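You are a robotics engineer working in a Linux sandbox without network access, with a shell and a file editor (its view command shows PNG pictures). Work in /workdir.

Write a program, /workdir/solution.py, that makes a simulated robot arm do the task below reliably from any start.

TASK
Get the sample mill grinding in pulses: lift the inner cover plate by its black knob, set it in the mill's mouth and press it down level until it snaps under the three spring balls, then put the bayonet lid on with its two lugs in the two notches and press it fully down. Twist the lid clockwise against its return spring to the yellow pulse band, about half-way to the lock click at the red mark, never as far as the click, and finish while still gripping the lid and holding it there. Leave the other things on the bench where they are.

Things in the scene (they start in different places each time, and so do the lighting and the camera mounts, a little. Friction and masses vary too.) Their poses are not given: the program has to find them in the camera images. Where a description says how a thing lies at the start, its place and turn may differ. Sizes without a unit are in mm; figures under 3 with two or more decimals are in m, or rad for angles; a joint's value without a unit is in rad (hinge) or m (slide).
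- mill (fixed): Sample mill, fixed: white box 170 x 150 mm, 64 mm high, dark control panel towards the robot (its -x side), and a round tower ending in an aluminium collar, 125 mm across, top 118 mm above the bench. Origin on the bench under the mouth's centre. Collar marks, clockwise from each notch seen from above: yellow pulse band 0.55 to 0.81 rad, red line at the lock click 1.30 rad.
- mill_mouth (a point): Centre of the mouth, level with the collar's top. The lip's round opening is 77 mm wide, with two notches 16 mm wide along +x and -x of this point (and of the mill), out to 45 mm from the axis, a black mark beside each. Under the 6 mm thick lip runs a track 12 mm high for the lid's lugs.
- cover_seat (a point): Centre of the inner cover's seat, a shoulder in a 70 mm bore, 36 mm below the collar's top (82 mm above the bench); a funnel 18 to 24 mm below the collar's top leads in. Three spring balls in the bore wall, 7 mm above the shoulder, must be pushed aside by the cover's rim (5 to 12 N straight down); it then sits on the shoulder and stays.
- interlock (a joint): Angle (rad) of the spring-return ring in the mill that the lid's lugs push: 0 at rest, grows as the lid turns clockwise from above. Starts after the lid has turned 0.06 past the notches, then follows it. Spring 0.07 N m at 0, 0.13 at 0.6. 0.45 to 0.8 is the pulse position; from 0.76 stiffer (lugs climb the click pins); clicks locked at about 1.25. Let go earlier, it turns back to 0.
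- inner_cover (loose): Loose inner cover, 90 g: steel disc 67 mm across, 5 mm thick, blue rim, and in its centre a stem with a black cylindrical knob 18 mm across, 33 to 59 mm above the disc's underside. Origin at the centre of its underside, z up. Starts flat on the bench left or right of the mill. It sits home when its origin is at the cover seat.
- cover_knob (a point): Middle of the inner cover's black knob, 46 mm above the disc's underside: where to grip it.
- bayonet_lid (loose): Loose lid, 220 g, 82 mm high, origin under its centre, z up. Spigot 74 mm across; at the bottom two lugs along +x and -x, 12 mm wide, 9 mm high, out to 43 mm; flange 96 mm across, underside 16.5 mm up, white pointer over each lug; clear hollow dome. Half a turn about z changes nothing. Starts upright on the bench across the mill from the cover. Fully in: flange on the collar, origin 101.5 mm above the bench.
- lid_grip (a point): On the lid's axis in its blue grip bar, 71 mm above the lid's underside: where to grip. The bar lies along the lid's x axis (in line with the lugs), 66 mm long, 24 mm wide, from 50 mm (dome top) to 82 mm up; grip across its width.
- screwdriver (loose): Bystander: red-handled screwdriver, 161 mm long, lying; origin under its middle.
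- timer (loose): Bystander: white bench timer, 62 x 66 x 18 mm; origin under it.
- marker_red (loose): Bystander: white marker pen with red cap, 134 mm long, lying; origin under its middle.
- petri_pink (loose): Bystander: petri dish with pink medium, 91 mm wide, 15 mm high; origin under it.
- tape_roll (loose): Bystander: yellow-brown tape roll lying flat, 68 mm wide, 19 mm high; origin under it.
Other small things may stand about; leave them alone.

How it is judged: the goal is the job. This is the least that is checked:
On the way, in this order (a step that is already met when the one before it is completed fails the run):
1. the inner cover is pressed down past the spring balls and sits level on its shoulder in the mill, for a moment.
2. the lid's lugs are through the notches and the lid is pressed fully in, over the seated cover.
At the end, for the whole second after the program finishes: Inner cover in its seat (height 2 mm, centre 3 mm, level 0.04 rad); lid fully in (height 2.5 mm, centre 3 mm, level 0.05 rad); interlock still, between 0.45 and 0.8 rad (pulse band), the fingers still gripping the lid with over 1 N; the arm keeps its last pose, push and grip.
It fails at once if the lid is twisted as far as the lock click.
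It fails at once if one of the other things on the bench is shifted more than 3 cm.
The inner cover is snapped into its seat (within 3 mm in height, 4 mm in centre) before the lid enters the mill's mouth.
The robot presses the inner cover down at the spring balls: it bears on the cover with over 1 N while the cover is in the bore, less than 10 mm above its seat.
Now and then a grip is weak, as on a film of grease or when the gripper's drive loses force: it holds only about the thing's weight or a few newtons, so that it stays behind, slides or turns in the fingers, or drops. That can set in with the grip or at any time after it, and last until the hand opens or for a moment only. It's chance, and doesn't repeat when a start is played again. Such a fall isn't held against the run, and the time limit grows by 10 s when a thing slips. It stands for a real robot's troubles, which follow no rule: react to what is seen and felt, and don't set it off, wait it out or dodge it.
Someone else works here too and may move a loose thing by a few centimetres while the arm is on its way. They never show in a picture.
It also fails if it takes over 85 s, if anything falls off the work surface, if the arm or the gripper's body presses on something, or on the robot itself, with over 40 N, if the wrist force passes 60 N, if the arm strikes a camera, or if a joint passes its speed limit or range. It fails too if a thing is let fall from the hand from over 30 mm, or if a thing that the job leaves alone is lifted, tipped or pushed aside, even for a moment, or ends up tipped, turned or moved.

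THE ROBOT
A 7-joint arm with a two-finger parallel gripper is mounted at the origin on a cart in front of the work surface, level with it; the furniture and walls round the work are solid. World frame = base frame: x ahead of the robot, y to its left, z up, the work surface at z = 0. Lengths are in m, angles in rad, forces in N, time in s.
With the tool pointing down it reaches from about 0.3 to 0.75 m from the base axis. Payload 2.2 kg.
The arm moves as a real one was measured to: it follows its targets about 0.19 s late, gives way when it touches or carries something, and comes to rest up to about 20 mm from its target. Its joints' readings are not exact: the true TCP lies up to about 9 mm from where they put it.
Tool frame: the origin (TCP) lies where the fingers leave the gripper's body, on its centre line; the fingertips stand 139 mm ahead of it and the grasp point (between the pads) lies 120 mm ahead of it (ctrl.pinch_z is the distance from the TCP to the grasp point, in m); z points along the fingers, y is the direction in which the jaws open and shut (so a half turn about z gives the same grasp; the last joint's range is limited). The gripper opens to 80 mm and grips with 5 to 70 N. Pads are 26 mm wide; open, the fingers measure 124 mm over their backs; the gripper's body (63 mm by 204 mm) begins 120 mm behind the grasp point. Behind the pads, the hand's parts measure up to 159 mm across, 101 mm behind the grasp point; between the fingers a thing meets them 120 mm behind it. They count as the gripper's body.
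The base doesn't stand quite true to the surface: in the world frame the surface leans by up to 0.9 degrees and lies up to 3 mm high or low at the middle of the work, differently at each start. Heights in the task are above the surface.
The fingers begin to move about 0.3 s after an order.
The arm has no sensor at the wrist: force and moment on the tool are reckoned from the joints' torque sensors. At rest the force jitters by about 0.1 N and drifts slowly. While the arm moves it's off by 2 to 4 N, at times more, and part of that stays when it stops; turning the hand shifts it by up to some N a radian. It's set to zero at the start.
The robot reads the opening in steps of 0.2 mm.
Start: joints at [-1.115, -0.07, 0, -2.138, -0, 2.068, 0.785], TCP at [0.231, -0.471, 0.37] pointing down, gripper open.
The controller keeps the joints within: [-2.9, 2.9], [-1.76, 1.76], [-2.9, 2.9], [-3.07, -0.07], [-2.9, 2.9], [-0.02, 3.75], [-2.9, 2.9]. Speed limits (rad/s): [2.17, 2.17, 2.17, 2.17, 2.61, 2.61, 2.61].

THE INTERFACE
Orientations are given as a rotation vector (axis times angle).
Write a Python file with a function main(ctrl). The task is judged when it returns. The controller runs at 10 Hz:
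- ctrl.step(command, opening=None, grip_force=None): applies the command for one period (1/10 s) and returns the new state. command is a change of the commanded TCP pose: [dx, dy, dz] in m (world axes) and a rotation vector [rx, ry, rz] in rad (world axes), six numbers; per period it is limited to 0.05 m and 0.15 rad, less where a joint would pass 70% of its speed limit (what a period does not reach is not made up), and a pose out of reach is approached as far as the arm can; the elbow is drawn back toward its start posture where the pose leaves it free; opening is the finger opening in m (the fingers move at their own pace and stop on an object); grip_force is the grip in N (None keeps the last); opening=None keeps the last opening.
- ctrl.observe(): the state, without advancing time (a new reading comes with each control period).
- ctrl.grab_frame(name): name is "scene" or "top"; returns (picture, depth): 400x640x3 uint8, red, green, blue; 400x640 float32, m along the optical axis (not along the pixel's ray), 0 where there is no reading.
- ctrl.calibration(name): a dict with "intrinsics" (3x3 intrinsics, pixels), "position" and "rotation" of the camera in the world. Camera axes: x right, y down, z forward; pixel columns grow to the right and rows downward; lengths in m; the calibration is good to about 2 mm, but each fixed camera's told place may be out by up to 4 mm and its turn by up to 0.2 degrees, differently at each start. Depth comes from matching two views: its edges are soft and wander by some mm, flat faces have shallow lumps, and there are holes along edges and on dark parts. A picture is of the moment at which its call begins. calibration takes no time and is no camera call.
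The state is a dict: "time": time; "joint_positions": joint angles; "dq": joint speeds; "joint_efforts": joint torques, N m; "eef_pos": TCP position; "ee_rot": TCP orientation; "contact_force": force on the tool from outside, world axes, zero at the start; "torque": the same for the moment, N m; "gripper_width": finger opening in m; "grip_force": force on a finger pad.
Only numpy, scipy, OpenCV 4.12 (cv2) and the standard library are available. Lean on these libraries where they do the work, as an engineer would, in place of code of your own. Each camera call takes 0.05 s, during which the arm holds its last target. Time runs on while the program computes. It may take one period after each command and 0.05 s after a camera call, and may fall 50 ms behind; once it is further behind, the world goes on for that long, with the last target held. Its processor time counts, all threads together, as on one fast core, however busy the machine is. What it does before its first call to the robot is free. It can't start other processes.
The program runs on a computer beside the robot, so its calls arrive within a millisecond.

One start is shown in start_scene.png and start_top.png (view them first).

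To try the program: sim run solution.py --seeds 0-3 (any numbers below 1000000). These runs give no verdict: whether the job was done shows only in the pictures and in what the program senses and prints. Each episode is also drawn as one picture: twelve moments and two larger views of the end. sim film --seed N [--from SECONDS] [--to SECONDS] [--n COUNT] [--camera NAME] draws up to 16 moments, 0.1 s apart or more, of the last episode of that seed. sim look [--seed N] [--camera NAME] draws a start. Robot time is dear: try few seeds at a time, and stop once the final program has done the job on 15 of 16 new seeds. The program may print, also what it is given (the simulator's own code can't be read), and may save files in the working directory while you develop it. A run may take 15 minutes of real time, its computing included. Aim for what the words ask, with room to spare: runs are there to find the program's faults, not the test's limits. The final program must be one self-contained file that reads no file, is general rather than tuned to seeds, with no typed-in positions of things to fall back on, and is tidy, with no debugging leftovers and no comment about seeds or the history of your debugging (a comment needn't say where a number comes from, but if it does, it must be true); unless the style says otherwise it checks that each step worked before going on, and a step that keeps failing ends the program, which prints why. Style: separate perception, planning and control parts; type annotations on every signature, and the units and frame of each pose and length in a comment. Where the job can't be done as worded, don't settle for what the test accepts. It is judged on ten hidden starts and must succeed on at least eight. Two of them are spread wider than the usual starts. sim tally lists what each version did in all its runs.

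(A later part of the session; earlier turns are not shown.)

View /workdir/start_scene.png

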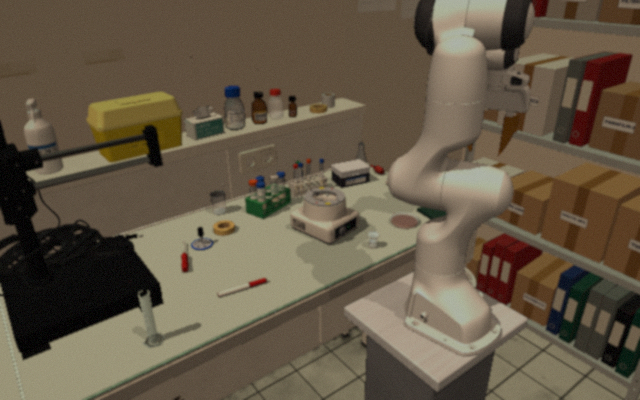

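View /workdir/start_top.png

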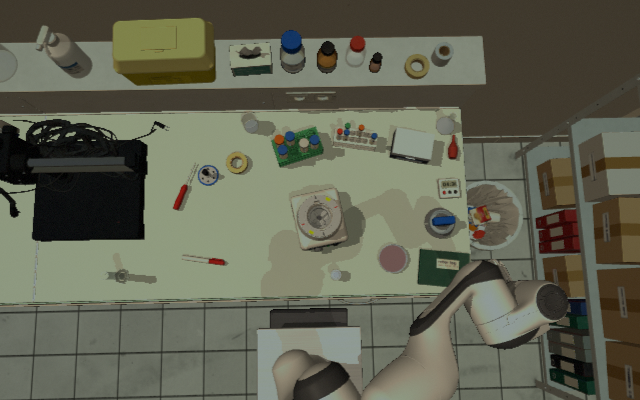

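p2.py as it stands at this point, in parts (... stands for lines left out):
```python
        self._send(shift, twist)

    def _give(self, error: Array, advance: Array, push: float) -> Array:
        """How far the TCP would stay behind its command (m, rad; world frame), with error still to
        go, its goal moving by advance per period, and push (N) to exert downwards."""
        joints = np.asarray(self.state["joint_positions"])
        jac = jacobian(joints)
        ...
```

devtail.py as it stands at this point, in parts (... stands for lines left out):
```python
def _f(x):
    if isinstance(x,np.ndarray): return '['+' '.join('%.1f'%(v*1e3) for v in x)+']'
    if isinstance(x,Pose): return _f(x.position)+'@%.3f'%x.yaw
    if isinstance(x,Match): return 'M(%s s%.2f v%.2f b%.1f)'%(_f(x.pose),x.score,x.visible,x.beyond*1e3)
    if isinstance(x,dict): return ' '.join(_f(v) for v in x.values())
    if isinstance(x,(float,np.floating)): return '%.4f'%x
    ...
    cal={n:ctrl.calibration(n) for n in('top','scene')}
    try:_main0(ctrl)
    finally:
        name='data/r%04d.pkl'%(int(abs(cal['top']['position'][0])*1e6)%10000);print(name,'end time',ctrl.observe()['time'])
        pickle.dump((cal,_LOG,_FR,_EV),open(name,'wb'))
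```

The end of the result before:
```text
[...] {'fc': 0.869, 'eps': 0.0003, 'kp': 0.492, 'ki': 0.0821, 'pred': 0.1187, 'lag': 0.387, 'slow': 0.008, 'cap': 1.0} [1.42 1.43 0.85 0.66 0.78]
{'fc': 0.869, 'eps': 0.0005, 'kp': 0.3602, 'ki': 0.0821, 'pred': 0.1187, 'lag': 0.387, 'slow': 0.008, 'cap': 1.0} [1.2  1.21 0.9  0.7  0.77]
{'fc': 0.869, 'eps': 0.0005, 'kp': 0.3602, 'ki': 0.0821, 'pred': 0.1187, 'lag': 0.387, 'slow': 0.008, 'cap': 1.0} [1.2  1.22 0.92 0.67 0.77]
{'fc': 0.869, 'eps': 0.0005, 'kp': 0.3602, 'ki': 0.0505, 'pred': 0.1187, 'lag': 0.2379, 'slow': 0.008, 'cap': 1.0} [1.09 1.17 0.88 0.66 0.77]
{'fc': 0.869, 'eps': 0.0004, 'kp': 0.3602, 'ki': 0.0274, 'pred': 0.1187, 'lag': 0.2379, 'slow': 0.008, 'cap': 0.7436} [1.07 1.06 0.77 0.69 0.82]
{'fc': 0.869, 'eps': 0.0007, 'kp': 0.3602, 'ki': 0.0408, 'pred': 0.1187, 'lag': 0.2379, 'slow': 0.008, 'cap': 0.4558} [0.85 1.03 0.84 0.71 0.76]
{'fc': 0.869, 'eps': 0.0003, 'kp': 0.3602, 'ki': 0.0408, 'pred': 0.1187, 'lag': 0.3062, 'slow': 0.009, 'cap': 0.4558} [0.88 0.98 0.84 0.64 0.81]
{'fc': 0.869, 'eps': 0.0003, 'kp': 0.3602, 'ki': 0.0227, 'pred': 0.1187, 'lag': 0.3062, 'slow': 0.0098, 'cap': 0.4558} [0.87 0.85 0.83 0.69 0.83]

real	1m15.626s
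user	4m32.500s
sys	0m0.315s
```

```bash
cd /workdir; cat > solution.py <<'E'
"""Load the sample mill (inner cover, then bayonet lid) and hold the lid at the pulse band.

Units are m, rad, N and s.  Frames:
  world  the robot's base frame, used only at the interface to the robot;
  bench  the world frame leaned and raised so that the work surface is z = 0.  The arm and the
         two cameras each place things in it a few mm differently;
  part   origin under the middle of a part, z up.
A yaw is a turn about the bench's z axis, anticlockwise from above.

The top camera finds the things.  The scene camera checks them while the arm hides them from
above, and lines up a held part with the mill's mouth.  Touch gives the last millimetres.
"""
from __future__ import annotations

from dataclasses import dataclass, replace
from typing import Any, Callable

import cv2
import numpy as np
from scipy import ndimage
from scipy.optimize import least_squares
from scipy.spatial.transform import Rotation

Array = np.ndarray
Patches = tuple[Array, Array]   # centres (m) and outward normals as long as the area (m^2)

UP = np.array([0.0, 0.0, 1.0])
PERIOD = 0.1   # of the controller (s)

# The mill: heights above the bench (m) and marks (rad, clockwise from a notch).
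COLLAR_Z = 0.118
SEAT_Z = 0.082
LID_HOME_Z = 0.1015
PULSE_BAND = (0.55, 0.81)
LOCK_MARK = 1.30

# The part of the bench that is searched: limits of x and y (m, bench frame).
WORK_X = (0.28, 0.78)
WORK_Y = (-0.56, 0.50)


class TaskError(Exception):
    """The job cannot be carried on."""


class Mishap(Exception):
    """A step has not worked; it may be tried again."""


def limit(vector: Array, length: float) -> Array:
    """The vector, shortened to length if it is longer."""
    return vector * min(1.0, length / (np.linalg.norm(vector) + 1e-12))


def turn(yaw: float) -> Rotation:
    """Rotation by yaw (rad) about z."""
    return Rotation.from_rotvec(yaw * UP)


def wrap(angle: float, period: float) -> float:
    """The angle (rad) brought within half a period of zero."""
    return (angle + period / 2) % period - period / 2


@dataclass(frozen=True)
class Pose:
    """Pose of an upright thing: origin (m) and yaw (rad), bench frame."""
    position: Array
    yaw: float = 0.0

    @property
    def z(self) -> float:
        return float(self.position[2])

    def at_height(self, z: float) -> Pose:
        return Pose(np.r_[self.position[:2], z], self.yaw)

    def shifted(self, shift: Array) -> Pose:
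        return Pose(self.position + shift, self.yaw)

    def distance(self, other: Pose) -> float:
        """Level distance (m) between the two origins."""
        return float(np.linalg.norm((self.position - other.position)[:2]))


@dataclass(frozen=True)
class Surface:
    """The bench frame in the world frame: p_world = lean * p_bench + origin (m)."""
    lean: Rotation
    origin: Array

    @staticmethod
    def from_plane(plane: Array) -> Surface:
        """Surface z = a x + b y + c (m, world frame), leaned about the middle of the work."""
        lean = Rotation.from_rotvec([plane[1], -plane[0], 0.0])
        middle = np.array([np.mean(WORK_X), 0.0, 0.0])
        return Surface(lean, middle + UP * (plane[0] * middle[0] + plane[2]) - lean.apply(middle))


# --------------------------------------------------------------------------------------------
# Perception
# --------------------------------------------------------------------------------------------

# Strength of a colour in RGB values that are scaled so that the bench is (1, 1, 1).

def blue(rgb: Array) -> Array:
    return np.maximum(rgb[..., 2] - np.maximum(rgb[..., 0], rgb[..., 1]), 0.0)


def yellow_or_red(rgb: Array) -> Array:
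    return np.maximum(rgb[..., 0] - 1.2 * rgb[..., 2], 0.0)


def black(rgb: Array) -> Array:
    return np.maximum(0.3 - rgb.mean(axis=-1), 0.0)


def finger_coloured(rgb: Array) -> Array:
    return rgb[..., 0] > 1.5 * rgb[..., 2] + 0.02


def midpoints(low: float, high: float, count: int) -> Array:
    """The middles of count equal pieces of an interval."""
    return low + (np.arange(count) + 0.5) * (high - low) / count


def arc_face(radii: tuple[float, float], angles: tuple[float, float], z: float, count: int) -> Patches:
    """An upward-facing piece of a ring (m, rad; part frame), count patches long."""
    r, a = (g.ravel() for g in np.meshgrid(midpoints(*radii, 3), midpoints(*angles, count)))
    area = r * np.ptp(radii) * np.ptp(angles) / r.size
    return np.c_[r * np.cos(a), r * np.sin(a), np.full(r.size, z)], np.outer(area, UP)


def wall_face(radius: float, heights: tuple[float, float], count: int) -> Patches:
    """An upright cylinder's wall (m, part frame), count patches round."""
    levels = midpoints(*heights, int(np.ceil(np.ptp(heights) / 0.002)))
    z, a = (g.ravel() for g in np.meshgrid(levels, midpoints(0, 2 * np.pi, count)))
    outward = np.c_[np.cos(a), np.sin(a), np.zeros(a.size)]
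    area = 2 * np.pi * radius * np.ptp(heights) / a.size
    return radius * outward + np.outer(z, UP), area * outward


def bar_faces(length: float, width: float, heights: tuple[float, float], rounding: float) -> list[Patches]:
    """The top and the four sides of a bar along x with rounded edges (m, part frame)."""
    low, high = np.array([[-length / 2, -width / 2, heights[0]], [length / 2, width / 2, heights[1]]])
    sides = np.array([UP, [1, 0, 0], [-1, 0, 0], [0, 1, 0], [0, -1, 0]])
    points, normals = [], []
    for side in sides:
        axis = int(np.flatnonzero(side)[0])
        ticks = [midpoints(a, b, int((b - a) / 0.002)) for a, b in zip(low, high)]
        ticks[axis] = (high if side[axis] > 0 else low)[[axis]]
        sharp = np.stack(np.meshgrid(*ticks), -1).reshape(-1, 3)
        core = np.clip(sharp, low + [rounding, rounding, 0], high - rounding)
        shrink = rounding / np.linalg.norm(sharp - core, axis=1, keepdims=True)
        area = np.prod(np.delete(high - low, axis)) / len(sharp) * shrink ** 3
        points.append(core + (sharp - core) * shrink)
        normals.append((sharp - core) * shrink / rounding * area)
    all_points, all_normals = np.vstack(points), np.vstack(normals)
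    nearest = np.argmax(all_normals * [1, 1, 1.5] @ sides.T, axis=1)
    return [(all_points[nearest == i], all_normals[nearest == i]) for i in range(len(sides))]


class Pattern:
    """The faces of one colour on a thing, as small patches (m, part frame).  A face is evenly lit."""

    def __init__(self, faces: list[Patches], colour: Callable[[Array], Array], round_: bool) -> None:
        self.points = np.vstack([points for points, _ in faces])
        self.normals = np.vstack([normals for _, normals in faces])
        self.faces = np.concatenate([np.full(len(points), i) for i, (points, _) in enumerate(faces)])
        self.colour = colour
        self.round = round_   # looks the same at any yaw

    def at(self, pose: Pose) -> Array:
        """The patches' centres (m, bench frame) with the thing at pose."""
        return turn(pose.yaw).apply(self.points) + pose.position


COVER_RIM = Pattern([arc_face((0.0285, 0.0335), (0, 2 * np.pi), 0.005, 100),
                     wall_face(0.0335, (0.0, 0.005), 100)], blue, True)
COVER_KNOB = Pattern([arc_face((0.0, 0.009), (0, 2 * np.pi), 0.059, 24),
                      wall_face(0.009, (0.033, 0.059), 24)], black, True)
LID_BAR = Pattern(bar_faces(0.066, 0.024, (0.050, 0.080), 0.005), blue, False)
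COLLAR_MARKS = Pattern([arc_face((0.0505, 0.0595), (notch - end, notch - start), COLLAR_Z, 8)
                        for notch in (0.0, np.pi)
                        for start, end in (PULSE_BAND, (LOCK_MARK - 0.025, LOCK_MARK + 0.025))],
                       yellow_or_red, False)


@dataclass(frozen=True)
class Frame:
    """A picture: RGB with the bench as (1, 1, 1), and depth (m, 0 where unknown)."""
    rgb: Array
    depth: Array


@dataclass(frozen=True)
class Match:
    """A pattern fitted to a picture."""
    pose: Pose       # in the camera's own bench frame
    score: float     # correlation of pattern and picture, at most 1
    visible: float   # share of the pattern that nothing well in front of it hides


def in_work_area(points: Array) -> Array:
    """Which of the points (m, bench frame) lie low over the searched part of the bench."""
    x, y, z = np.moveaxis(points, -1, 0)
    return (x > WORK_X[0]) & (x < WORK_X[1]) & (y > WORK_Y[0]) & (y < WORK_Y[1]) & (z < 0.25)


class Camera:
    """A fixed RGB-D camera that answers in its own estimate of the bench frame."""

    def __init__(self, ctrl: Any, name: str, blur: float) -> None:
        """blur is the standard deviation (pixels) of the picture's point spread."""
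        self.ctrl, self.name, self.blur = ctrl, name, blur
        calibration = ctrl.calibration(name)
        self.intrinsics = np.asarray(calibration["intrinsics"])
        self.position = np.asarray(calibration["position"])
        self.rotation = Rotation.from_rotvec(calibration["rotation"]).as_matrix()
        self.white = np.ones(3, np.float32)
        self.plane = self._find_bench()
        surface = Surface.from_plane(self.plane)
        self.position = surface.lean.inv().apply(self.position - surface.origin)
        self.rotation = surface.lean.inv().as_matrix() @ self.rotation

    def _find_bench(self) -> Array:
        """Take the bench's colour as white; return its plane z = a x + b y + c (m, world frame)."""
        frame = self.grab(1)
        points = self.cloud(frame, 3)
        near = in_work_area(points) & (np.abs(points[..., 2]) < 0.02)
        if near.sum() < 300:
            raise TaskError(f"the {self.name} camera does not see the bench")
        self.white = np.median(frame.rgb[::3, ::3][near], axis=0)
        terms, z = np.c_[points[near][:, :2], np.ones(near.sum())], points[near][:, 2]
        return least_squares(lambda p: terms @ p - z, np.zeros(3), lambda p: terms.copy(),
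                             loss="cauchy", f_scale=0.004).x

    def grab(self, count: int) -> Frame:
        """The mean of count pictures."""
        shots = [self.ctrl.grab_frame(self.name) for _ in range(count)]
        rgb = sum(picture.astype(np.float32) for picture, _ in shots) / (count * self.white)
        readings = sum((depth > 0).astype(np.float32) for _, depth in shots)
        return Frame(rgb, sum(depth for _, depth in shots) / np.maximum(readings, 1))

    def cloud(self, frame: Frame, stride: int = 1) -> Array:
        """The point (m) that each pixel sees; the camera's own place where there is no reading."""
        depth = frame.depth[::stride, ::stride]
        v, u = np.indices(depth.shape, np.float32) * stride
        to_ray = (self.rotation @ np.linalg.inv(self.intrinsics)).astype(np.float32)
        return np.stack([u * depth, v * depth, depth], -1) @ to_ray.T + self.position.astype(np.float32)

    def project(self, points: Array) -> tuple[Array, Array, Array]:
        """Column, row and depth (m) of points (m, bench frame)."""
        q = (points - self.position) @ self.rotation @ self.intrinsics.T
        return q[..., 0] / q[..., 2], q[..., 1] / q[..., 2], q[..., 2]

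    def back_project(self, row: float, column: float, z: float) -> Array:
        """The point (m, bench frame) at height z that a pixel looks at."""
        ray = self.rotation @ np.linalg.solve(self.intrinsics, [column, row, 1.0])
        return self.position + ray * (z - self.position[2]) / ray[2]

    def view_axes(self, point: Array) -> tuple[Array, Array, float]:
        """Level unit vectors (bench frame) along and across the line of sight to a point (m),
        and that line's fall per unit of level distance."""
        ray = point - self.position
        run = float(np.linalg.norm(ray[:2]))
        along = ray * [1, 1, 0] / run
        return along, np.cross(UP, along), -ray[2] / run

    def seek(self, frame: Frame, pattern: Pattern, guess: Pose, reach: float) -> Pose:
        """The guess, slid at its height onto the most colour; reach (m) is as seen in the picture."""
        facing = turn(guess.yaw).apply(pattern.normals) @ (self.position - guess.position) > 0
        along, across, fall = self.view_axes(guess.position)
        steps = np.arange(-reach, reach + 0.001, 0.002)
        shifts = np.array([a * across + b * along / fall for a in steps for b in steps])
        u, v, _ = self.project(pattern.at(guess)[facing][::5] + shifts[:, None])
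        strength = ndimage.map_coordinates(pattern.colour(frame.rgb), [v, u], order=1).mean(axis=1)
        return guess.shifted(shifts[np.argmax(strength)])

    def fit(self, frame: Frame, pattern: Pattern, guess: Pose, free_yaw: bool) -> Match:
        """Fit a pattern to the picture at the guess's height.  The guess must be within two pixels."""
        sight = self.position - pattern.at(guess).mean(axis=0)
        area = turn(guess.yaw).apply(pattern.normals) @ sight
        facing = area > 0
        weights = [area[facing] * (pattern.faces[facing] == n) / area.max()
                   for n in np.unique(pattern.faces[facing])]
        u, v, depth = self.project(pattern.at(guess)[facing])
        rows, columns = (np.arange(max(int(c.min()) - 5, 0), min(int(c.max()) + 7, size))
                         for c, size in zip((v, u), frame.depth.shape))
        if min(len(rows), len(columns)) < 8:
            return Match(guess, 0.0, 0.0)
        rgb, seen_depth = frame.rgb[np.ix_(rows, columns)], frame.depth[np.ix_(rows, columns)]

        def pose_at(x: Array) -> Pose:
            return Pose(guess.position + [0.001 * x[0], 0.001 * x[1], 0.0], guess.yaw + 0.02 * x[2:].sum())

        def draw(pose: Pose) -> Array:
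            """A blurred picture of each face."""
            pu, pv, _ = self.project(pattern.at(pose)[facing])
            down = np.exp(-0.5 * ((rows[:, None] - pv) / self.blur) ** 2)
            across = np.exp(-0.5 * ((columns - pu[:, None]) / self.blur) ** 2)
            return np.stack([(down * w) @ across for w in weights], -1)

        drawn = draw(guess).sum(axis=-1)
        used = (seen_depth == 0) | (seen_depth > depth.min() - 0.03)
        visible = float(drawn[used].sum() / drawn.sum())
        used &= ndimage.maximum_filter(drawn, 7) > 0.2 * drawn.max()
        if pattern.colour is blue:
            used &= ~ndimage.binary_dilation(finger_coloured(rgb))
        colour = pattern.colour(rgb)[used]
        if visible < 0.3 or len(colour) < 30 or colour.std() < 0.004:
            return Match(guess, 0.0, visible)

        def misfit(x: Array) -> Array:
            terms = np.c_[draw(pose_at(x))[used], np.ones(len(colour))]
            return terms @ np.linalg.lstsq(terms, colour, rcond=None)[0] - colour

        result = least_squares(misfit, np.full(3 if free_yaw else 2, 0.01), method="lm",
                               xtol=1e-2, ftol=1e-4, max_nfev=40)
        pose = pose_at(result.x)
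        brighter = draw(pose).sum(axis=-1)[used] @ (colour - colour.mean()) > 0
        score = np.sqrt(max(0.0, 1 - np.mean(result.fun ** 2) / colour.var()))
        return Match(pose, float(score * brighter), visible)


def best_ring(mask: Array, inner: float, outer: float, reach: float) -> tuple[int, int]:
    """Row and column at which a mask is most like a ring on an empty disc of radius reach (pixels)."""
    n = int(np.ceil(reach))
    r = np.hypot(*np.mgrid[-n:n + 1, -n:n + 1])
    ring = (r >= inner) & (r <= outer)
    rest = (r <= reach) & ~ring
    response = cv2.filter2D(mask.astype(np.float32), -1, ring / ring.sum() - rest / rest.sum())
    return cv2.minMaxLoc(response)[3][::-1]


def find_mill(top: Camera, frame: Frame) -> Pose | None:
    """The mill (bench frame): its collar is found by height, then fixed by the marks on it."""
    points = top.cloud(frame)
    scale = top.intrinsics[0, 0] / (top.position[2] - COLLAR_Z)   # pixels per m
    level = in_work_area(points) & (np.abs(points[..., 2] - COLLAR_Z) < 0.012)
    row, column = best_ring(level, 0.040 * scale, 0.061 * scale, 0.075 * scale)
    centre = top.back_project(row, column, COLLAR_Z) * [1, 1, 0]
    colour = cv2.GaussianBlur(yellow_or_red(frame.rgb), (0, 0), 1.0)

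    def mark_strength(yaw: float) -> float:
        u, v, _ = top.project(COLLAR_MARKS.at(Pose(centre, yaw)))
        return float(ndimage.map_coordinates(colour, [v, u], order=1) @ COLLAR_MARKS.normals[:, 2])

    yaw = max(np.arange(-np.pi / 2, np.pi / 2, 0.04), key=mark_strength)
    match = top.fit(frame, COLLAR_MARKS, Pose(centre, yaw), True)
    return match.pose if match.score > 0.7 else None


def find_cover(top: Camera, frame: Frame) -> Pose | None:
    """The inner cover (bench frame) lying flat, on the bench or on the mill: found by its blue rim."""
    points = top.cloud(frame)
    low = in_work_area(points)
    scale = top.intrinsics[0, 0] / (top.position[2] - 0.04)   # pixels per m
    row, column = best_ring(low & (blue(frame.rgb) > 0.08), 0.028 * scale, 0.035 * scale, 0.045 * scale)
    disc = low & (cv2.circle(np.zeros(low.shape, np.uint8), (column, row), int(0.030 * scale), 1, -1) > 0)
    if disc.sum() < 50:
        return None
    z = float(np.percentile(points[disc][:, 2], 40)) - 0.005
    z = 0.0 if z < 0.010 else z
    match = top.fit(frame, COVER_RIM, Pose(top.back_project(row, column, z + 0.005)).at_height(z), False)
    return match.pose if match.score > 0.7 and match.visible > 0.6 else None


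def find_lid(top: Camera, frame: Frame) -> Pose | None:
    """The lid (bench frame) standing upright, on the bench or on the mill: found by its blue bar."""
    points = top.cloud(frame)
    tinted = blue(frame.rgb) > 0.25 * frame.rgb[..., 2] + 0.03
    labels, _ = ndimage.label(tinted & in_work_area(points) & (points[..., 2] > 0.04))
    matches = []
    for number, box in enumerate(ndimage.find_objects(labels), 1):
        blob = points[box][labels[box] == number]
        if not 110 < len(blob) < 400:
            continue
        crest = float(np.percentile(blob[:, 2], 70))
        face = blob[blob[:, 2] > crest - 0.012]
        axis = np.linalg.eigh(np.cov(face[:, :2].T))[1][:, 1]
        origin = np.r_[face[:, :2].mean(axis=0), 0.0 if crest < 0.092 else crest - 0.080]
        matches.append(top.fit(frame, LID_BAR, Pose(origin, float(np.arctan2(axis[1], axis[0]))), True))
    best = max(matches, key=lambda match: match.score, default=None)
    return best.pose if best and best.score > 0.92 and best.visible > 0.85 else None


@dataclass(frozen=True)
class Part:
    """A loose part, how it looks and how it is held.  Lengths in m, heights above its underside."""
    name: str
    pattern: Pattern
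    find: Callable[[Camera, Frame], Pose | None]
    height: float
    grip_height: float
    grip_width: float
    opening: float   # of the fingers as they go down over it
    weight: float    # N


COVER = Part("inner cover", COVER_RIM, find_cover, 0.059, 0.046, 0.018, 0.050, 0.9)
LID = Part("lid", LID_BAR, find_lid, 0.082, 0.076, 0.024, 0.070, 2.2)


class Eyes:
    """Both cameras.  Poses given and returned are in the top camera's bench frame."""

    def __init__(self, ctrl: Any) -> None:
        self.top, self.scene = Camera(ctrl, "top", 0.6), Camera(ctrl, "scene", 1.0)
        self.surface = Surface.from_plane((self.top.plane + self.scene.plane) / 2)
        mill = find_mill(self.top, self.top.grab(2)) or find_mill(self.top, self.top.grab(4))
        if mill is None:
            raise TaskError("the top camera does not find the mill")
        self.mill = mill
        frame = self.scene.grab(5)
        match = self.scene.fit(frame, COLLAR_MARKS, self.scene.seek(frame, COLLAR_MARKS, mill, 0.012), False)
        if match.score < 0.6:
            raise TaskError("the scene camera does not find the marks on the mill's collar")
        self.to_scene = match.pose.position - mill.position   # m, from the top camera's places to its
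        self.along, self.across, self.fall = self.scene.view_axes(mill.position + COLLAR_Z * UP)

    def find(self, part: Part) -> Pose | None:
        """The part's pose, if it can be seen from above."""
        return part.find(self.top, self.top.grab(1))

    def still_there(self, part: Part, pose: Pose) -> bool | None:
        """Whether the part is at pose; None if the scene camera's view of that place is blocked."""
        expected = pose.shifted(self.to_scene)
        match = self.scene.fit(self.scene.grab(2), part.pattern, expected, not part.pattern.round)
        if match.score > 0.8 and match.visible > 0.5:
            return match.pose.distance(expected) < 0.008 and abs(match.pose.yaw - pose.yaw) < 0.25
        return False if match.visible > 0.9 else None

    def off_axis(self, pattern: Pattern, z: float, reach: float) -> Array | None:
        """How far (m, level) a thing that is turned like the mill seems to be from the mill's axis,
        supposing that its origin is at height z (m).  It is sought within reach (m)."""
        frame = self.scene.grab(3)
        centred = self.mill.shifted(self.to_scene).at_height(z)
        match = self.scene.fit(frame, pattern, self.scene.seek(frame, pattern, centred, reach), False)
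        return match.pose.position - centred.position if match.score > 0.6 else None

    def height_on_axis(self, pattern: Pattern, z: float) -> float | None:
        """Height (m) of the origin of a thing near height z, if it is seen on the mill's axis."""
        offset = self.off_axis(pattern, z + 0.004, 0.010)
        if offset is None or abs(offset @ self.across) > 0.007:
            return None
        return z + 0.004 + self.fall * float(offset @ self.along)


# --------------------------------------------------------------------------------------------
# Planning
# --------------------------------------------------------------------------------------------

TRAVEL_SPEED = 0.28   # m/s
TURN_SPEED = 1.0      # rad/s


def straight_path(start: Pose, end: Pose, speed: float) -> list[Pose]:
    """One pose per period along a line, starting and stopping gently; speed is the mean (m/s)."""
    shift, swing = end.position - start.position, end.yaw - start.yaw
    duration = max(np.linalg.norm(shift) / speed, 2 * abs(swing) / TURN_SPEED, 0.3)
    shares = np.linspace(0, 1, int(np.ceil(duration / PERIOD)) + 1)[1:]
    return [Pose(start.position + s * shift, start.yaw + s * swing) for s in shares ** 2 * (3 - 2 * shares)]


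def travel_path(start: Pose, end: Pose, cruise: float, mill: Pose) -> list[Pose]:
    """One pose per period: up to the height cruise (m), across, and down, with rounded corners.
    Well away from the mill the climb slants along the way, away from what stands round the work."""
    def corner(pose: Pose, other: Pose) -> Pose:
        room = np.clip(pose.distance(mill) - 0.24, 0.0, 0.04)
        slant = limit((other.position - pose.position) * [0.3, 0.3, 0], room)
        return pose.shifted(slant).at_height(max(cruise, pose.z))

    knots = np.array([np.r_[p.position, p.yaw] for p in (start, corner(start, end), corner(end, start), end)])
    legs = np.diff(knots, axis=0)
    durations = np.maximum(np.linalg.norm(legs[:, :3] * [1, 1, 1.8], axis=1) / TRAVEL_SPEED,
                           np.abs(legs[:, 3]) / TURN_SPEED)
    times = np.r_[0.0, np.cumsum(durations + 1e-6)]
    clock = np.arange(-0.3, times[-1] + 0.4, PERIOD)
    samples = np.transpose([np.interp(clock, times, column) for column in knots.T])
    samples = ndimage.gaussian_filter1d(samples, 1.5, axis=0, mode="nearest")
    return [Pose(row[:3], row[3]) for row in samples] + [end]


def sweep_path(start: Pose, centre: Pose) -> list[Pose]:
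    """One pose per period, from start: slow sweeps about centre, along its x axis (the notches')."""
    corners = 0.001 * np.array([(0, 0, 0), (3.5, 0, 0), (-7, 0, 0), (7, 0, 0), (7, 2, 0), (-7, 2, 0),
                                (-7, -2, 0), (7, -2, 0), (13, 0, 0), (-13, 0, 0)])   # m
    knots = np.vstack([start.position, centre.position + turn(centre.yaw).apply(corners)])
    lengths = np.r_[0.0, np.cumsum(np.linalg.norm(np.diff(knots, axis=0), axis=1) + 1e-9)]
    steps = np.arange(0.0, lengths[-1], 0.009 * PERIOD)
    return [Pose(p, centre.yaw) for p in np.transpose([np.interp(steps, lengths, c) for c in knots.T])]


def grasp_yaw(part: Part, pose: Pose, mill: Pose) -> float:
    """Yaw of the hand (rad) that grips the part with little turning to come and the wrist in range."""
    if part.pattern.round:
        return mill.yaw
    easiest = (mill.yaw + np.arctan2(pose.position[1], pose.position[0])) / 2 + 0.2
    return float(easiest + wrap(pose.yaw - easiest, np.pi))


def poses_aside(pose: Pose, z: float) -> list[Pose]:
    """Poses of the hand at height z (m), nearest first, in which the arm does not hide pose from
    above.  They lie to the right of it, as the forearm bulges to the left."""
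    bearing = np.arctan2(pose.position[1], pose.position[0])
    radius = np.clip(np.linalg.norm(pose.position[:2]), 0.45, 0.62)
    first = max(bearing - (0.36 if bearing < -0.35 else 0.6), -1.2)
    return [Pose(np.array([radius * np.cos(b), radius * np.sin(b), z]), max(b + 0.4, -0.6))
            for b in (first, min(first - 0.2, -1.15))]


def likely_offset(seen: Array, along: Array, seen_doubt: tuple[float, float],
                  yaw: float, prior_doubt: tuple[float, float]) -> Array:
    """Level offset (m, bench frame) that best agrees with a sighting and with no offset at all.
    Doubts are standard deviations (m): the sighting's along and across the line of sight,
    the prior's along and across the direction yaw (rad)."""
    view = np.array([along, np.cross(UP, along)])[:, :2] / np.array(seen_doubt)[:, None]
    prior = turn(yaw).as_matrix().T[:2, :2] / np.array(prior_doubt)[:, None]
    return np.r_[np.linalg.lstsq(np.vstack([view, prior]), np.r_[view @ seen[:2], 0, 0], rcond=None)[0], 0]


# --------------------------------------------------------------------------------------------
# Control
# --------------------------------------------------------------------------------------------

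# The arm's links up to the TCP: modified Denavit-Hartenberg a (m), d (m) and alpha (rad).
LINKS = ((0, 0.333, 0), (0, 0, -np.pi / 2), (0, 0.316, np.pi / 2), (0.0825, 0, np.pi / 2),
         (-0.0825, 0.384, -np.pi / 2), (0, 0, np.pi / 2), (0.088, 0.173, np.pi / 2))
JOINT_STEP = 0.6 * PERIOD * np.array([2.17] * 4 + [2.61] * 3)        # rad, most per period
# How the arm follows its command, chosen to match its recorded motion.
JOINT_STIFFNESS = np.diag([40.0, 30, 50, 25, 35, 25, 10])            # N m/rad
JOINT_DAMPING = np.diag([4.0, 6, 5, 5, 3, 2, 1])                     # N m s/rad
TOOL_STIFFNESS = np.diag([420.0, 420, 420, 15, 15, 15])              # N/m, N m/rad
TOOL_DAMPING = np.diag([37.0, 37, 37, 2, 2, 2])                      # N s/m, N m s/rad
FRICTION = np.array([0.75, 0.90, 0.77, 0.72, 0.60, 0.72, 0.32])      # N m
FRICTION_BIAS = np.array([-0.6, -1.5, 0.0, 0.85, -0.3, 0.0, 0.08])   # N m
ELBOW_RETURN = 0.065   # share of joint 3's angle that is drawn back each period
SPRING = 800.0         # N/m, stiffness straight down
ERROR_CAP = np.array([0.0025] * 3 + [0.012] * 3)   # m, rad: most error that is fed back
TRIM_CAP = np.array([0.008] * 3 + [0.03] * 3)      # m, rad: largest integral term
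TOOL_DOWN = Rotation.from_rotvec([np.pi, 0.0, 0.0])
GRIP = 50.0   # N


def jacobian(joints: Array) -> Array:
    """Geometric Jacobian of the TCP (world frame; m and rad per rad)."""
    pose, origins, axes = np.eye(4), [], []
    for (a, d, alpha), angle in zip(LINKS, joints):
        ca, sa, c, s = np.cos(alpha), np.sin(alpha), np.cos(angle), np.sin(angle)
        pose = pose @ [[c, -s, 0, a], [s * ca, c * ca, -sa, -sa * d], [s * sa, c * sa, ca, ca * d], [0, 0, 0, 1]]
        origins.append(pose[:3, 3])
        axes.append(pose[:3, 2])
    return np.vstack([np.cross(axes, origins[-1] - np.array(origins)).T, np.transpose(axes)])


class Arm:
    """Servo of the hand, with the fingers pointing straight at the bench.

    Poses are the grasp point's, in the bench frame as the joints' readings give it; at yaw 0 the
    jaws open along y.  The arm is soft and its joints stick, so the command is set beyond the goal
    by what friction, damping and the wanted push will take, and the remaining error is fed back.
    """

    def __init__(self, ctrl: Any, surface: Surface) -> None:
        self.ctrl, self.surface = ctrl, surface
        self.state = ctrl.observe()
        # The commanded TCP position (m) and orientation, world frame.
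        self.sent = (np.array(self.state["eef_pos"]), Rotation.from_rotvec(self.state["ee_rot"]))
        self.goal = self.pose
        self.earlier_goals = (self.goal, self.goal)
        self.trim = np.zeros(6)   # integral term (m, rad; world frame)
        self.opening = 0.08       # m
        self.held: Part | None = None

    @property
    def pose(self) -> Pose:
        to_bench = self.surface.lean.inv()
        axes = (to_bench * Rotation.from_rotvec(self.state["ee_rot"])).as_matrix()
        tcp = to_bench.apply(self.state["eef_pos"] - self.surface.origin)
        return Pose(tcp + self.ctrl.pinch_z * axes[:, 2], float(np.arctan2(axes[1, 0], axes[0, 0])))

    @property
    def force(self) -> Array:
        """Force on the tool (N, world frame); only its change over a short move is to be trusted."""
        return np.asarray(self.state["contact_force"])

    @property
    def moment(self) -> float:
        """Moment on the tool about the vertical (N m), no more to be trusted than the force."""
        return float(self.state["torque"][2])

    @property
    def width(self) -> float:
        """Finger opening (m)."""
        return float(self.state["gripper_width"])

    @property
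    def grips_firmly(self) -> bool:
        return self.state["grip_force"] > 0.4 * GRIP

    def _tcp(self, pose: Pose) -> tuple[Array, Rotation]:
        """World position (m) and orientation of the TCP for a pose of the grasp point."""
        lean = self.surface.lean
        return (lean.apply(pose.position + self.ctrl.pinch_z * UP) + self.surface.origin,
                lean * turn(pose.yaw) * TOOL_DOWN)

    def _error(self, pose: Pose) -> Array:
        """Shift and turn (m, rad; world frame) from the TCP as it is to the TCP at pose."""
        position, rotation = self._tcp(pose)
        return np.r_[position - self.state["eef_pos"],
                     (rotation * Rotation.from_rotvec(self.state["ee_rot"]).inv()).as_rotvec()]

    def _give(self, jac: Array, error: Array, advance: Array, push: float) -> Array:
        """How far the TCP would stay behind its command (m, rad; world frame), with error still to
        go, its goal moving by advance per period, and push (N) to exert downwards."""
        inverse = np.linalg.pinv(jac)
        elbow = -ELBOW_RETURN * self.state["joint_positions"][2] * (np.eye(7) - inverse @ jac)[:, 2]
        to_go = inverse @ error + 2 * elbow - 0.12 * np.asarray(self.state["dq"])
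        torque = (0.87 * FRICTION * np.tanh(to_go / 0.0004) + FRICTION_BIAS
                  + (JOINT_DAMPING + jac.T @ TOOL_DAMPING @ jac) @ (inverse @ advance + elbow) / PERIOD
                  - push * jac[:3].T @ self.surface.lean.apply(UP))
        return jac @ np.linalg.solve(JOINT_STIFFNESS + jac.T @ TOOL_STIFFNESS @ jac, torque)

    def _send(self, step: Array) -> None:
        """Change the commanded TCP pose by step (m, rad; world frame) and run one period."""
        self.state = self.ctrl.step(step, self.opening, GRIP)
        self.sent = (self.sent[0] + step[:3], Rotation.from_rotvec(step[3:]) * self.sent[1])
        self.earlier_goals = (self.earlier_goals[1], self.goal)
        if self.held is not None and self.width < 0.4 * self.held.grip_width:
            lost, self.held = self.held, None
            raise Mishap(f"the {lost.name} has slipped out of the fingers")

    def tick(self, goal: Pose | None = None, push: float | None = None, yielding: bool = False) -> None:
        """Run one period towards goal (default: the last one).

        With push (N, downwards) given, the height is not corrected: the arm leans on what is under
        it.  If yielding, neither is the sideways position, so that a bore can guide the hand.
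        """
        self.goal = goal or self.goal
        late_error, last_error, error = (self._error(g) for g in (*self.earlier_goals, self.goal))
        advance = error - last_error
        steady = np.abs(error - late_error).max() < 0.008
        if push is not None:
            late_error[2] = 0.0
        if yielding:
            error[:2] = late_error[:2] = advance[:2] = 0.0
        late_error = np.clip(late_error, -ERROR_CAP, ERROR_CAP)
        if steady:
            self.trim = np.clip(self.trim + 0.1 * late_error, -TRIM_CAP, TRIM_CAP)
        jac = jacobian(self.state["joint_positions"])
        weight = self.held.weight if self.held else 0.0
        lead = (self._give(jac, error, advance, (push or 0.0) - weight)
                - 0.35 * advance + self.trim + 0.4 * late_error)
        position, rotation = self._tcp(self.goal)
        step = np.r_[position + lead[:3] - self.sent[0],
                     (Rotation.from_rotvec(lead[3:]) * rotation * self.sent[1].inv()).as_rotvec()]
        excess = max(1.0, np.linalg.norm(step[:3]) / 0.048, np.linalg.norm(step[3:]) / 0.145,
                     np.max(np.abs(np.linalg.pinv(jac) @ step) / JOINT_STEP))
        self._send(step / excess)

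    def rest(self, periods: int) -> None:
        """Leave the command as it is."""
        for _ in range(periods):
            self._send(np.zeros(6))

    def follow(self, path: list[Pose]) -> None:
        """Move through poses, one per period; stop at a collision."""
        forces = [self.force]
        for pose in path:
            self.tick(pose)
            forces = forces[-4:] + [self.force]
            if np.linalg.norm(forces[-1] - forces[0]) > 16.0:
                self.relax()
                raise Mishap("the hand has run into something")

    def move(self, goal: Pose, speed: float) -> None:
        """Move in a straight line at a mean speed (m/s)."""
        self.follow(straight_path(self.goal, goal, speed))

    def settle(self, tolerance: float, patience: int) -> None:
        """Wait, for at most patience periods, until the hand is within tolerance (m) of its goal."""
        good = 0
        for _ in range(patience):
            self.tick()
            error = self._error(self.goal)
            at_part = error[:3] + np.cross(error[3:], -0.17 * UP)
            close = np.linalg.norm(at_part) < tolerance and np.linalg.norm(error[3:]) < 8 * tolerance
            good = good + 1 if close else 0
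            if good == 2:
                return

    def lower(self, floor: float, force: float, speed: float, yielding: bool = False) -> bool:
        """Go straight down at speed (m/s) to the height floor (m), or until the hand stands still
        against force (N).  Returns whether it was stopped; if so, it is left pressing."""
        ramp = self.goal.z   # the end of a spring that draws the hand down
        heights, forces = [self.pose.z], [self.force[2]]
        memory = int(force / (SPRING * speed * PERIOD)) + 5
        while heights[-1] > floor:
            pull = SPRING * (heights[-1] - ramp)
            still = len(heights) > 5 and heights[-3] - heights[-1] < 0.0004
            felt = forces[-1] - min(forces[-memory:])
            if (still and pull > force and felt > 0.5 * force) or pull > force + 16.0:
                return True
            ramp -= speed * PERIOD * min(1.0, len(heights) / 3)
            place = self.goal.position[:2]
            if yielding:
                here = self.pose.position[:2]
                place = here + limit(place - here, 0.001)
            z = max(ramp, heights[-1] - 0.001 - 0.25 * speed, self.goal.z - 1.5 * speed * PERIOD)
            self.tick(replace(self.goal, position=np.r_[place, z]), SPRING * (z - ramp), yielding)
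            heights.append(self.pose.z)
            forces.append(self.force[2])
        return False

    def relax(self) -> None:
        """Take the goal to where the hand is, so that it all but stops pushing."""
        self.goal = replace(self.goal, position=self.pose.position)
        self.earlier_goals = (self.goal, self.goal)
        for _ in range(3):
            self.tick(push=1.0, yielding=True)

    def set_fingers(self, opening: float) -> None:
        """Open or close the fingers to an opening (m), and wait until they have stopped."""
        self.opening, self.held = opening, None
        widths = []
        for _ in range(25):
            self.tick(push=0.0, yielding=True)
            widths.append(self.width)
            if abs(widths[-1] - opening) < 0.002 or (len(widths) > 6 and np.ptp(widths[-3:]) < 0.0003):
                return

    def grasp(self, part: Part) -> None:
        """Close the fingers on the part and check the grip.  The fingers bend by a few mm."""
        self.set_fingers(0.0)
        if not -0.007 < self.width - part.grip_width < 0.002:
            raise Mishap(f"the fingers closed to {1000 * self.width:.0f} mm, not on the {part.name}'s grip")
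        if not self.grips_firmly:
            raise Mishap(f"the grip on the {part.name} is weak")
        self.held = part


# --------------------------------------------------------------------------------------------
# The job
# --------------------------------------------------------------------------------------------

TIP = 0.019            # the fingertips stand this far below the grasp point (m)
EMPTY_CRUISE = 0.195   # height of the grasp point (m) at which the empty hand clears the mill
LOADED_CRUISE = 0.156  # height (m) at which a part's underside is carried
MOUTH_OPENING = 0.036  # finger opening (m) that fits into the mill's mouth
TRIES = 4


class Job:
    """The steps of the job, each one checked, and what to do when one goes wrong."""

    def __init__(self, ctrl: Any) -> None:
        self.eyes = Eyes(ctrl)
        self.arm = Arm(ctrl, self.eyes.surface)
        self.mill = self.eyes.mill
        self.places = {part: self.eyes.find(part) for part in (COVER, LID)}   # None: not known
        self.to_arm = np.zeros(3)    # from a place as the top camera sees it to the arm's reading (m)
        self.height_felt = False     # whether to_arm's z has been found by touch
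        self.picked_at = self.arm.goal
        self.hang = 0.0              # the hand's height reading less the held part's height (m)

    def run(self) -> None:
        self.persist("seating the inner cover", self.seat_cover, self.let_go)
        self.persist("putting the lid on", self.fit_lid, self.let_go)
        self.persist("twisting the lid", self.twist_lid, self.regrip_lid)
        print("The lid is held at the pulse band.")

    @staticmethod
    def persist(name: str, step: Callable[[], None], recover: Callable[[], None]) -> None:
        """Do a step; after a mishap, recover and do it again."""
        for attempt in range(TRIES):
            try:
                if attempt:
                    recover()
                step()
                return
            except Mishap as mishap:
                print(f"While {name}: {mishap}.")
        raise TaskError(f"{name} has failed {TRIES} times")

    @property
    def part_height(self) -> float:
        """Height (m) of the held part's underside above the bench."""
        return self.arm.pose.z - self.hang

    def travel(self, goal: Pose) -> None:
        cruise = LOADED_CRUISE + self.hang if self.arm.held else EMPTY_CRUISE
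        self.arm.follow(travel_path(self.arm.goal, goal, cruise, self.mill))

    # ---- picking up and letting go

    def look_for(self, part: Part, near: Pose) -> Pose:
        """Take the arm out of the top camera's view of a place and find the part."""
        for pose in poses_aside(near, EMPTY_CRUISE):
            self.travel(pose)
            self.arm.rest(1)
            place = self.eyes.find(part) or self.eyes.find(part)
            if place is not None:
                return place
        raise Mishap(f"the {part.name} is nowhere to be seen standing upright")

    def hover_over(self, part: Part) -> Pose:
        """Bring the open hand over the part, follow the part if it has been moved; return its pose."""
        known, self.places[part] = self.places[part], None
        place = known or self.look_for(part, self.arm.goal)
        just_seen = known is None
        for _ in range(TRIES):
            in_mouth = place.distance(self.mill) < 0.02 and part is COVER
            self.arm.opening = MOUTH_OPENING if in_mouth else part.opening
            above = place.shifted(self.to_arm + (part.height + TIP + 0.025) * UP)
            self.travel(replace(above, yaw=grasp_yaw(part, place, self.mill)))
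            self.arm.settle(0.002, 5)
            if place.z > 0.0:
                return place
            there = self.eyes.still_there(part, place)
            if there or (there is None and just_seen):
                return place
            before, place = place, self.look_for(part, place)
            just_seen = True
            if place.distance(before) < 0.003:
                self.travel(replace(above, yaw=grasp_yaw(part, place, self.mill)))
                self.arm.settle(0.002, 5)
                return place
        raise Mishap(f"the {part.name} does not stay in one place")

    def feel_height(self, cover: Pose) -> None:
        """Touch the cover's disc with the open fingertips to learn the arm's error in height."""
        expected = cover.z + 0.005 + TIP
        touched = self.arm.lower(expected - 0.018, 4.0, 0.04)
        self.arm.relax()
        if not touched or self.arm.pose.z > expected + 0.018:
            raise Mishap("the fingertips did not come down on the cover's disc")
        self.to_arm[2] = self.arm.pose.z - expected
        self.height_felt = True

    def pick(self, part: Part) -> None:
        arm = self.arm
        place = self.hover_over(part)
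        if not self.height_felt:
            self.feel_height(place)
        grip_z = place.z + self.to_arm[2] + part.grip_height
        if arm.lower(grip_z + 0.008, 5.0, 0.04):
            arm.relax()
            raise Mishap(f"the fingers came down on the {part.name}, not beside its grip")
        arm.move(arm.goal.at_height(grip_z), 0.05)
        arm.settle(0.0015, 6)
        arm.grasp(part)
        self.picked_at = arm.pose
        self.hang = arm.pose.z - place.z

    def let_go(self) -> None:
        """Put back what is still held, open the hand and lift it clear."""
        arm = self.arm
        if arm.held:
            arm.relax()
            self.travel(self.picked_at.shifted(0.03 * UP))
            arm.settle(0.002, 5)
            arm.lower(self.picked_at.z - 0.012, 6.0, 0.03)
            arm.relax()
        arm.set_fingers(max(MOUTH_OPENING, min(arm.width + 0.02, 0.08)))
        arm.move(arm.goal.at_height(max(arm.goal.z + 0.05, EMPTY_CRUISE)), 0.12)

    # ---- putting a part into the mill

    def carry_to_mouth(self, part: Part, prior_doubt: tuple[float, float]) -> None:
        """Carry the held part over the mouth, line it up by sight and bring it near the collar.
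        prior_doubt (m) is how far off the axis it may be, along and across the notches."""
        arm, eyes = self.arm, self.eyes
        self.travel(self.mill.shifted(self.to_arm).at_height(LOADED_CRUISE - 0.006 + self.hang))
        arm.settle(0.002, 6)
        seen = eyes.off_axis(part.pattern, self.part_height, 0.028)
        if seen is None:
            raise Mishap(f"the {part.name} is not seen in the hand")
        if abs(seen @ eyes.along) > 0.016:   # more than the grip can be off: it hangs at another height
            self.hang -= eyes.fall * float(seen @ eyes.along)
            seen = eyes.across * (seen @ eyes.across)
        late = (arm.pose.position - arm.goal.position) * [1, 1, 0]
        offset = likely_offset(seen - late, eyes.along, (0.004, 0.0015), self.mill.yaw, prior_doubt)
        arm.move(arm.goal.shifted(-offset).at_height(COLLAR_Z + 0.008 + self.hang), 0.03)
        arm.settle(0.0008, 6)

    def lands_on_collar(self) -> bool:
        """Lower the held part gently into the mouth; whether it has come to rest on the collar instead."""
        landed = self.arm.lower(COLLAR_Z - 0.009 + self.hang, 5.0, 0.016)
        if landed:
            self.arm.relax()
            self.hang = self.arm.pose.z - COLLAR_Z
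        return landed

    def offset_on_collar(self, part: Part, prior_doubt: tuple[float, float]) -> Array:
        """How far (m, level) a part that rests on the collar is off the mill's axis."""
        seen = self.eyes.off_axis(part.pattern, COLLAR_Z, 0.016)
        if seen is None:
            raise Mishap(f"the {part.name} is not seen on the collar")
        return likely_offset(seen, self.eyes.along, (0.002, 0.0015), self.mill.yaw, prior_doubt)

    def enter_with_cover(self) -> None:
        """Bring the held cover down into the mouth."""
        arm = self.arm
        self.carry_to_mouth(COVER, (0.008, 0.008))
        for _ in range(3):
            if not self.lands_on_collar():
                return
            offset = self.offset_on_collar(COVER, (0.015, 0.015))
            arm.move(arm.goal.shifted(0.006 * UP), 0.03)
            arm.move(arm.goal.shifted(-offset), 0.03)
            arm.settle(0.001, 6)
        raise Mishap("the cover does not go into the mouth")

    def seat_cover(self) -> None:
        arm = self.arm
        self.pick(COVER)
        if self.picked_at.distance(self.mill.shifted(self.to_arm)) > 0.012 or self.part_height > COLLAR_Z - 0.01:
            self.enter_with_cover()
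        stopped = arm.lower(SEAT_Z - 0.007 + self.hang, 21.0, 0.022, yielding=True)
        arm.relax()
        felt_gap = self.part_height - SEAT_Z
        self.to_arm[:2] = (arm.pose.position - self.mill.position)[:2]
        arm.set_fingers(MOUTH_OPENING)
        arm.move(arm.goal.at_height(EMPTY_CRUISE + self.to_arm[2]), 0.1)
        arm.rest(1)
        seen_z = self.eyes.height_on_axis(COVER_KNOB, SEAT_Z)
        felt_home = stopped and abs(felt_gap) < 0.004
        if not (felt_home if seen_z is None else seen_z < SEAT_Z + 0.0055):
            self.places[COVER] = None if seen_z is None else self.mill.at_height(seen_z)
            raise Mishap("the cover has not snapped into its seat")
        if felt_home:
            self.to_arm[2] += felt_gap

    def slide_into_notches(self) -> None:
        """Slide the lid, resting lightly on the collar, to and fro until it drops in."""
        arm = self.arm
        start = arm.goal
        for pose in sweep_path(start, start.shifted(-self.offset_on_collar(LID, (0.006, 0.0007)))):
            arm.tick(pose, push=5.0)
            if arm.pose.z < start.z - 0.0022:
                arm.goal = replace(pose, position=arm.pose.position)
                return
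        raise Mishap("the lid's lugs do not find the notches")

    def press_lid_home(self) -> None:
        arm = self.arm
        stopped = arm.lower(LID_HOME_Z - 0.012 + self.hang, 12.0, 0.02, yielding=True)
        arm.relax()
        seen_z = self.eyes.height_on_axis(LID_BAR, LID_HOME_Z)
        felt_home = stopped and abs(self.part_height - LID_HOME_Z) < 0.004
        if not (felt_home if seen_z is None else seen_z < LID_HOME_Z + (0.008 if felt_home else 0.005)):
            raise Mishap("the lid is not fully in")

    def fit_lid(self) -> None:
        self.pick(LID)
        # The seated cover has shown where the jaws must be across the notches, but not along them.
        self.carry_to_mouth(LID, (0.006, 0.0007))
        if self.lands_on_collar():
            self.slide_into_notches()
        self.press_lid_home()

    # ---- twisting

    def turn_lid(self, yaw: float) -> None:
        """Turn the hand to yaw (rad), keeping the lid pressed down and letting the mill guide it."""
        arm = self.arm
        free = arm.moment
        for pose in straight_path(arm.goal, replace(arm.goal, yaw=yaw), 0.1):
            here = arm.pose.position
            arm.tick(replace(pose, position=here + limit(arm.goal.position - here, 0.001)), 6.0, True)
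            if abs(arm.moment - free) > 1.0:
                raise Mishap("the lid will not turn")

    def twist_lid(self) -> None:
        arm = self.arm
        pulse_yaw = self.mill.yaw - np.mean(PULSE_BAND)
        square = arm.width   # the bar prises the jaws further apart if it lags behind the hand
        self.turn_lid(pulse_yaw)
        for _ in range(4):
            arm.tick(push=6.0, yielding=True)
        arm.rest(5)
        if not arm.grips_firmly or arm.width > min(square + 0.0015, LID.grip_width + 0.001):
            raise Mishap("the lid has turned in the fingers")
        if abs(arm.pose.yaw - pulse_yaw) > 0.04:
            raise Mishap("the hand has not reached the pulse band")

    def regrip_lid(self) -> None:
        """Let the lid turn back, take a fresh grip on it and press it home again."""
        arm = self.arm
        self.turn_lid(self.mill.yaw)
        arm.relax()
        arm.set_fingers(0.05)
        self.hang = self.to_arm[2] + LID.grip_height
        arm.move(arm.goal.at_height(LID_HOME_Z + self.hang), 0.03)
        arm.settle(0.0015, 5)
        arm.grasp(LID)
        self.press_lid_home()


def main(ctrl: Any) -> None:
    try:
        Job(ctrl).run()
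    except TaskError as error:
        print(f"Giving up: {error}.")
E
cat > devtail.py <<'E'

import pickle,functools
_LOG=[];_FR=[];_EV=[];_T=[0];_J=[]
def _f(x):
    if isinstance(x,np.ndarray): return '['+' '.join('%.1f'%(v*1e3) for v in x)+']'
    if isinstance(x,Pose): return _f(x.position)+'@%.3f'%x.yaw
    if isinstance(x,Match): return 'M(%s s%.2f v%.2f)'%(_f(x.pose),x.score,x.visible)
    if isinstance(x,Part): return x.name
    if isinstance(x,Pattern): return [k for k,v in globals().items() if v is x][0]
    if isinstance(x,(float,np.floating)): return '%.4f'%x
    return str(x)
def D(*a): print('%.1f'%_T[0],*map(_f,a))
def _wrap(cls,name,extra=lambda s:()):
    f=getattr(cls,name)
    def g(s,*a,**k):
        r=f(s,*a,**k);D(name,*a[:2],'->',r,*extra(s));_EV.append((_T[0],name,[_f(x) for x in a],len(_FR),_J[0].arm.pose.position if _J else None));return r
    setattr(cls,name,g)
for n in('find','still_there','off_axis','height_on_axis'):_wrap(Eyes,n,lambda s:('s%.2f v%.2f'%_M[0],))
_M=[(0,0)];_fit0=Camera.fit
def _fit(s,*a):
    m=_fit0(s,*a);_M[0]=(m.score,m.visible);return m
Camera.fit=_fit
_wrap(Arm,'grasp',lambda s:(s.width,s.state['grip_force'],s.pose))
_wrap(Arm,'lower',lambda s:(s.pose,'h',_J[0].part_height if s.held else 0))
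for n in('feel_height','seat_cover','slide_into_notches','twist_lid'):_wrap(Job,n,lambda s:(s.arm.pose,s.to_arm,s.arm.width))
_run0=Job.run
def _run(s):
    _J.append(s);D('mill',s.mill,s.eyes.to_scene);_run0(s)
Job.run=_run
_send0=Arm._send
def _send(s,*a):
    g=s.state['grip_force']
    try:_send0(s,*a)
    finally:
        _T[0]=s.state['time'];_LOG.append((dict(s.state),s.goal.position,s.goal.yaw,s.pose.position,s.pose.yaw,s.trim.copy(),(s.surface.lean.inv()*Rotation.from_rotvec(s.state['ee_rot'])).as_matrix()))
        if s.held and abs(g-s.state['grip_force'])>10:D('GRIPFORCE',s.state['grip_force'],s.width)
Arm._send=_send
_grab0=Camera.grab
def _grab(s,n):
    f=_grab0(s,n);_FR.append((_T[0],s.name,(f.rgb[60:330,100:540]).astype('f2'),f.depth[60:330,100:540]));return f
Camera.grab=_grab
_main0=main
def main(ctrl):
    cal={n:ctrl.calibration(n) for n in('top','scene')}
    try:_main0(ctrl)
    finally:
        name='data/r%04d.pkl'%(int(abs(cal['top']['position'][0])*1e6)%10000);print(name)
        e=_J[0].eyes;cal['eyes']=dict(mill=(e.mill.position,e.mill.yaw),to_scene=e.to_scene,scene={k:v for k,v in vars(e.scene).items() if k!='ctrl'},top={k:v for k,v in vars(e.top).items() if k!='ctrl'})
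        pickle.dump((cal,_LOG,_FR,_EV),open(name,'wb'))
E
rm data/r*.pkl; cat solution.py devtail.py > dev.py; sim run dev.py --seeds 1-4
```

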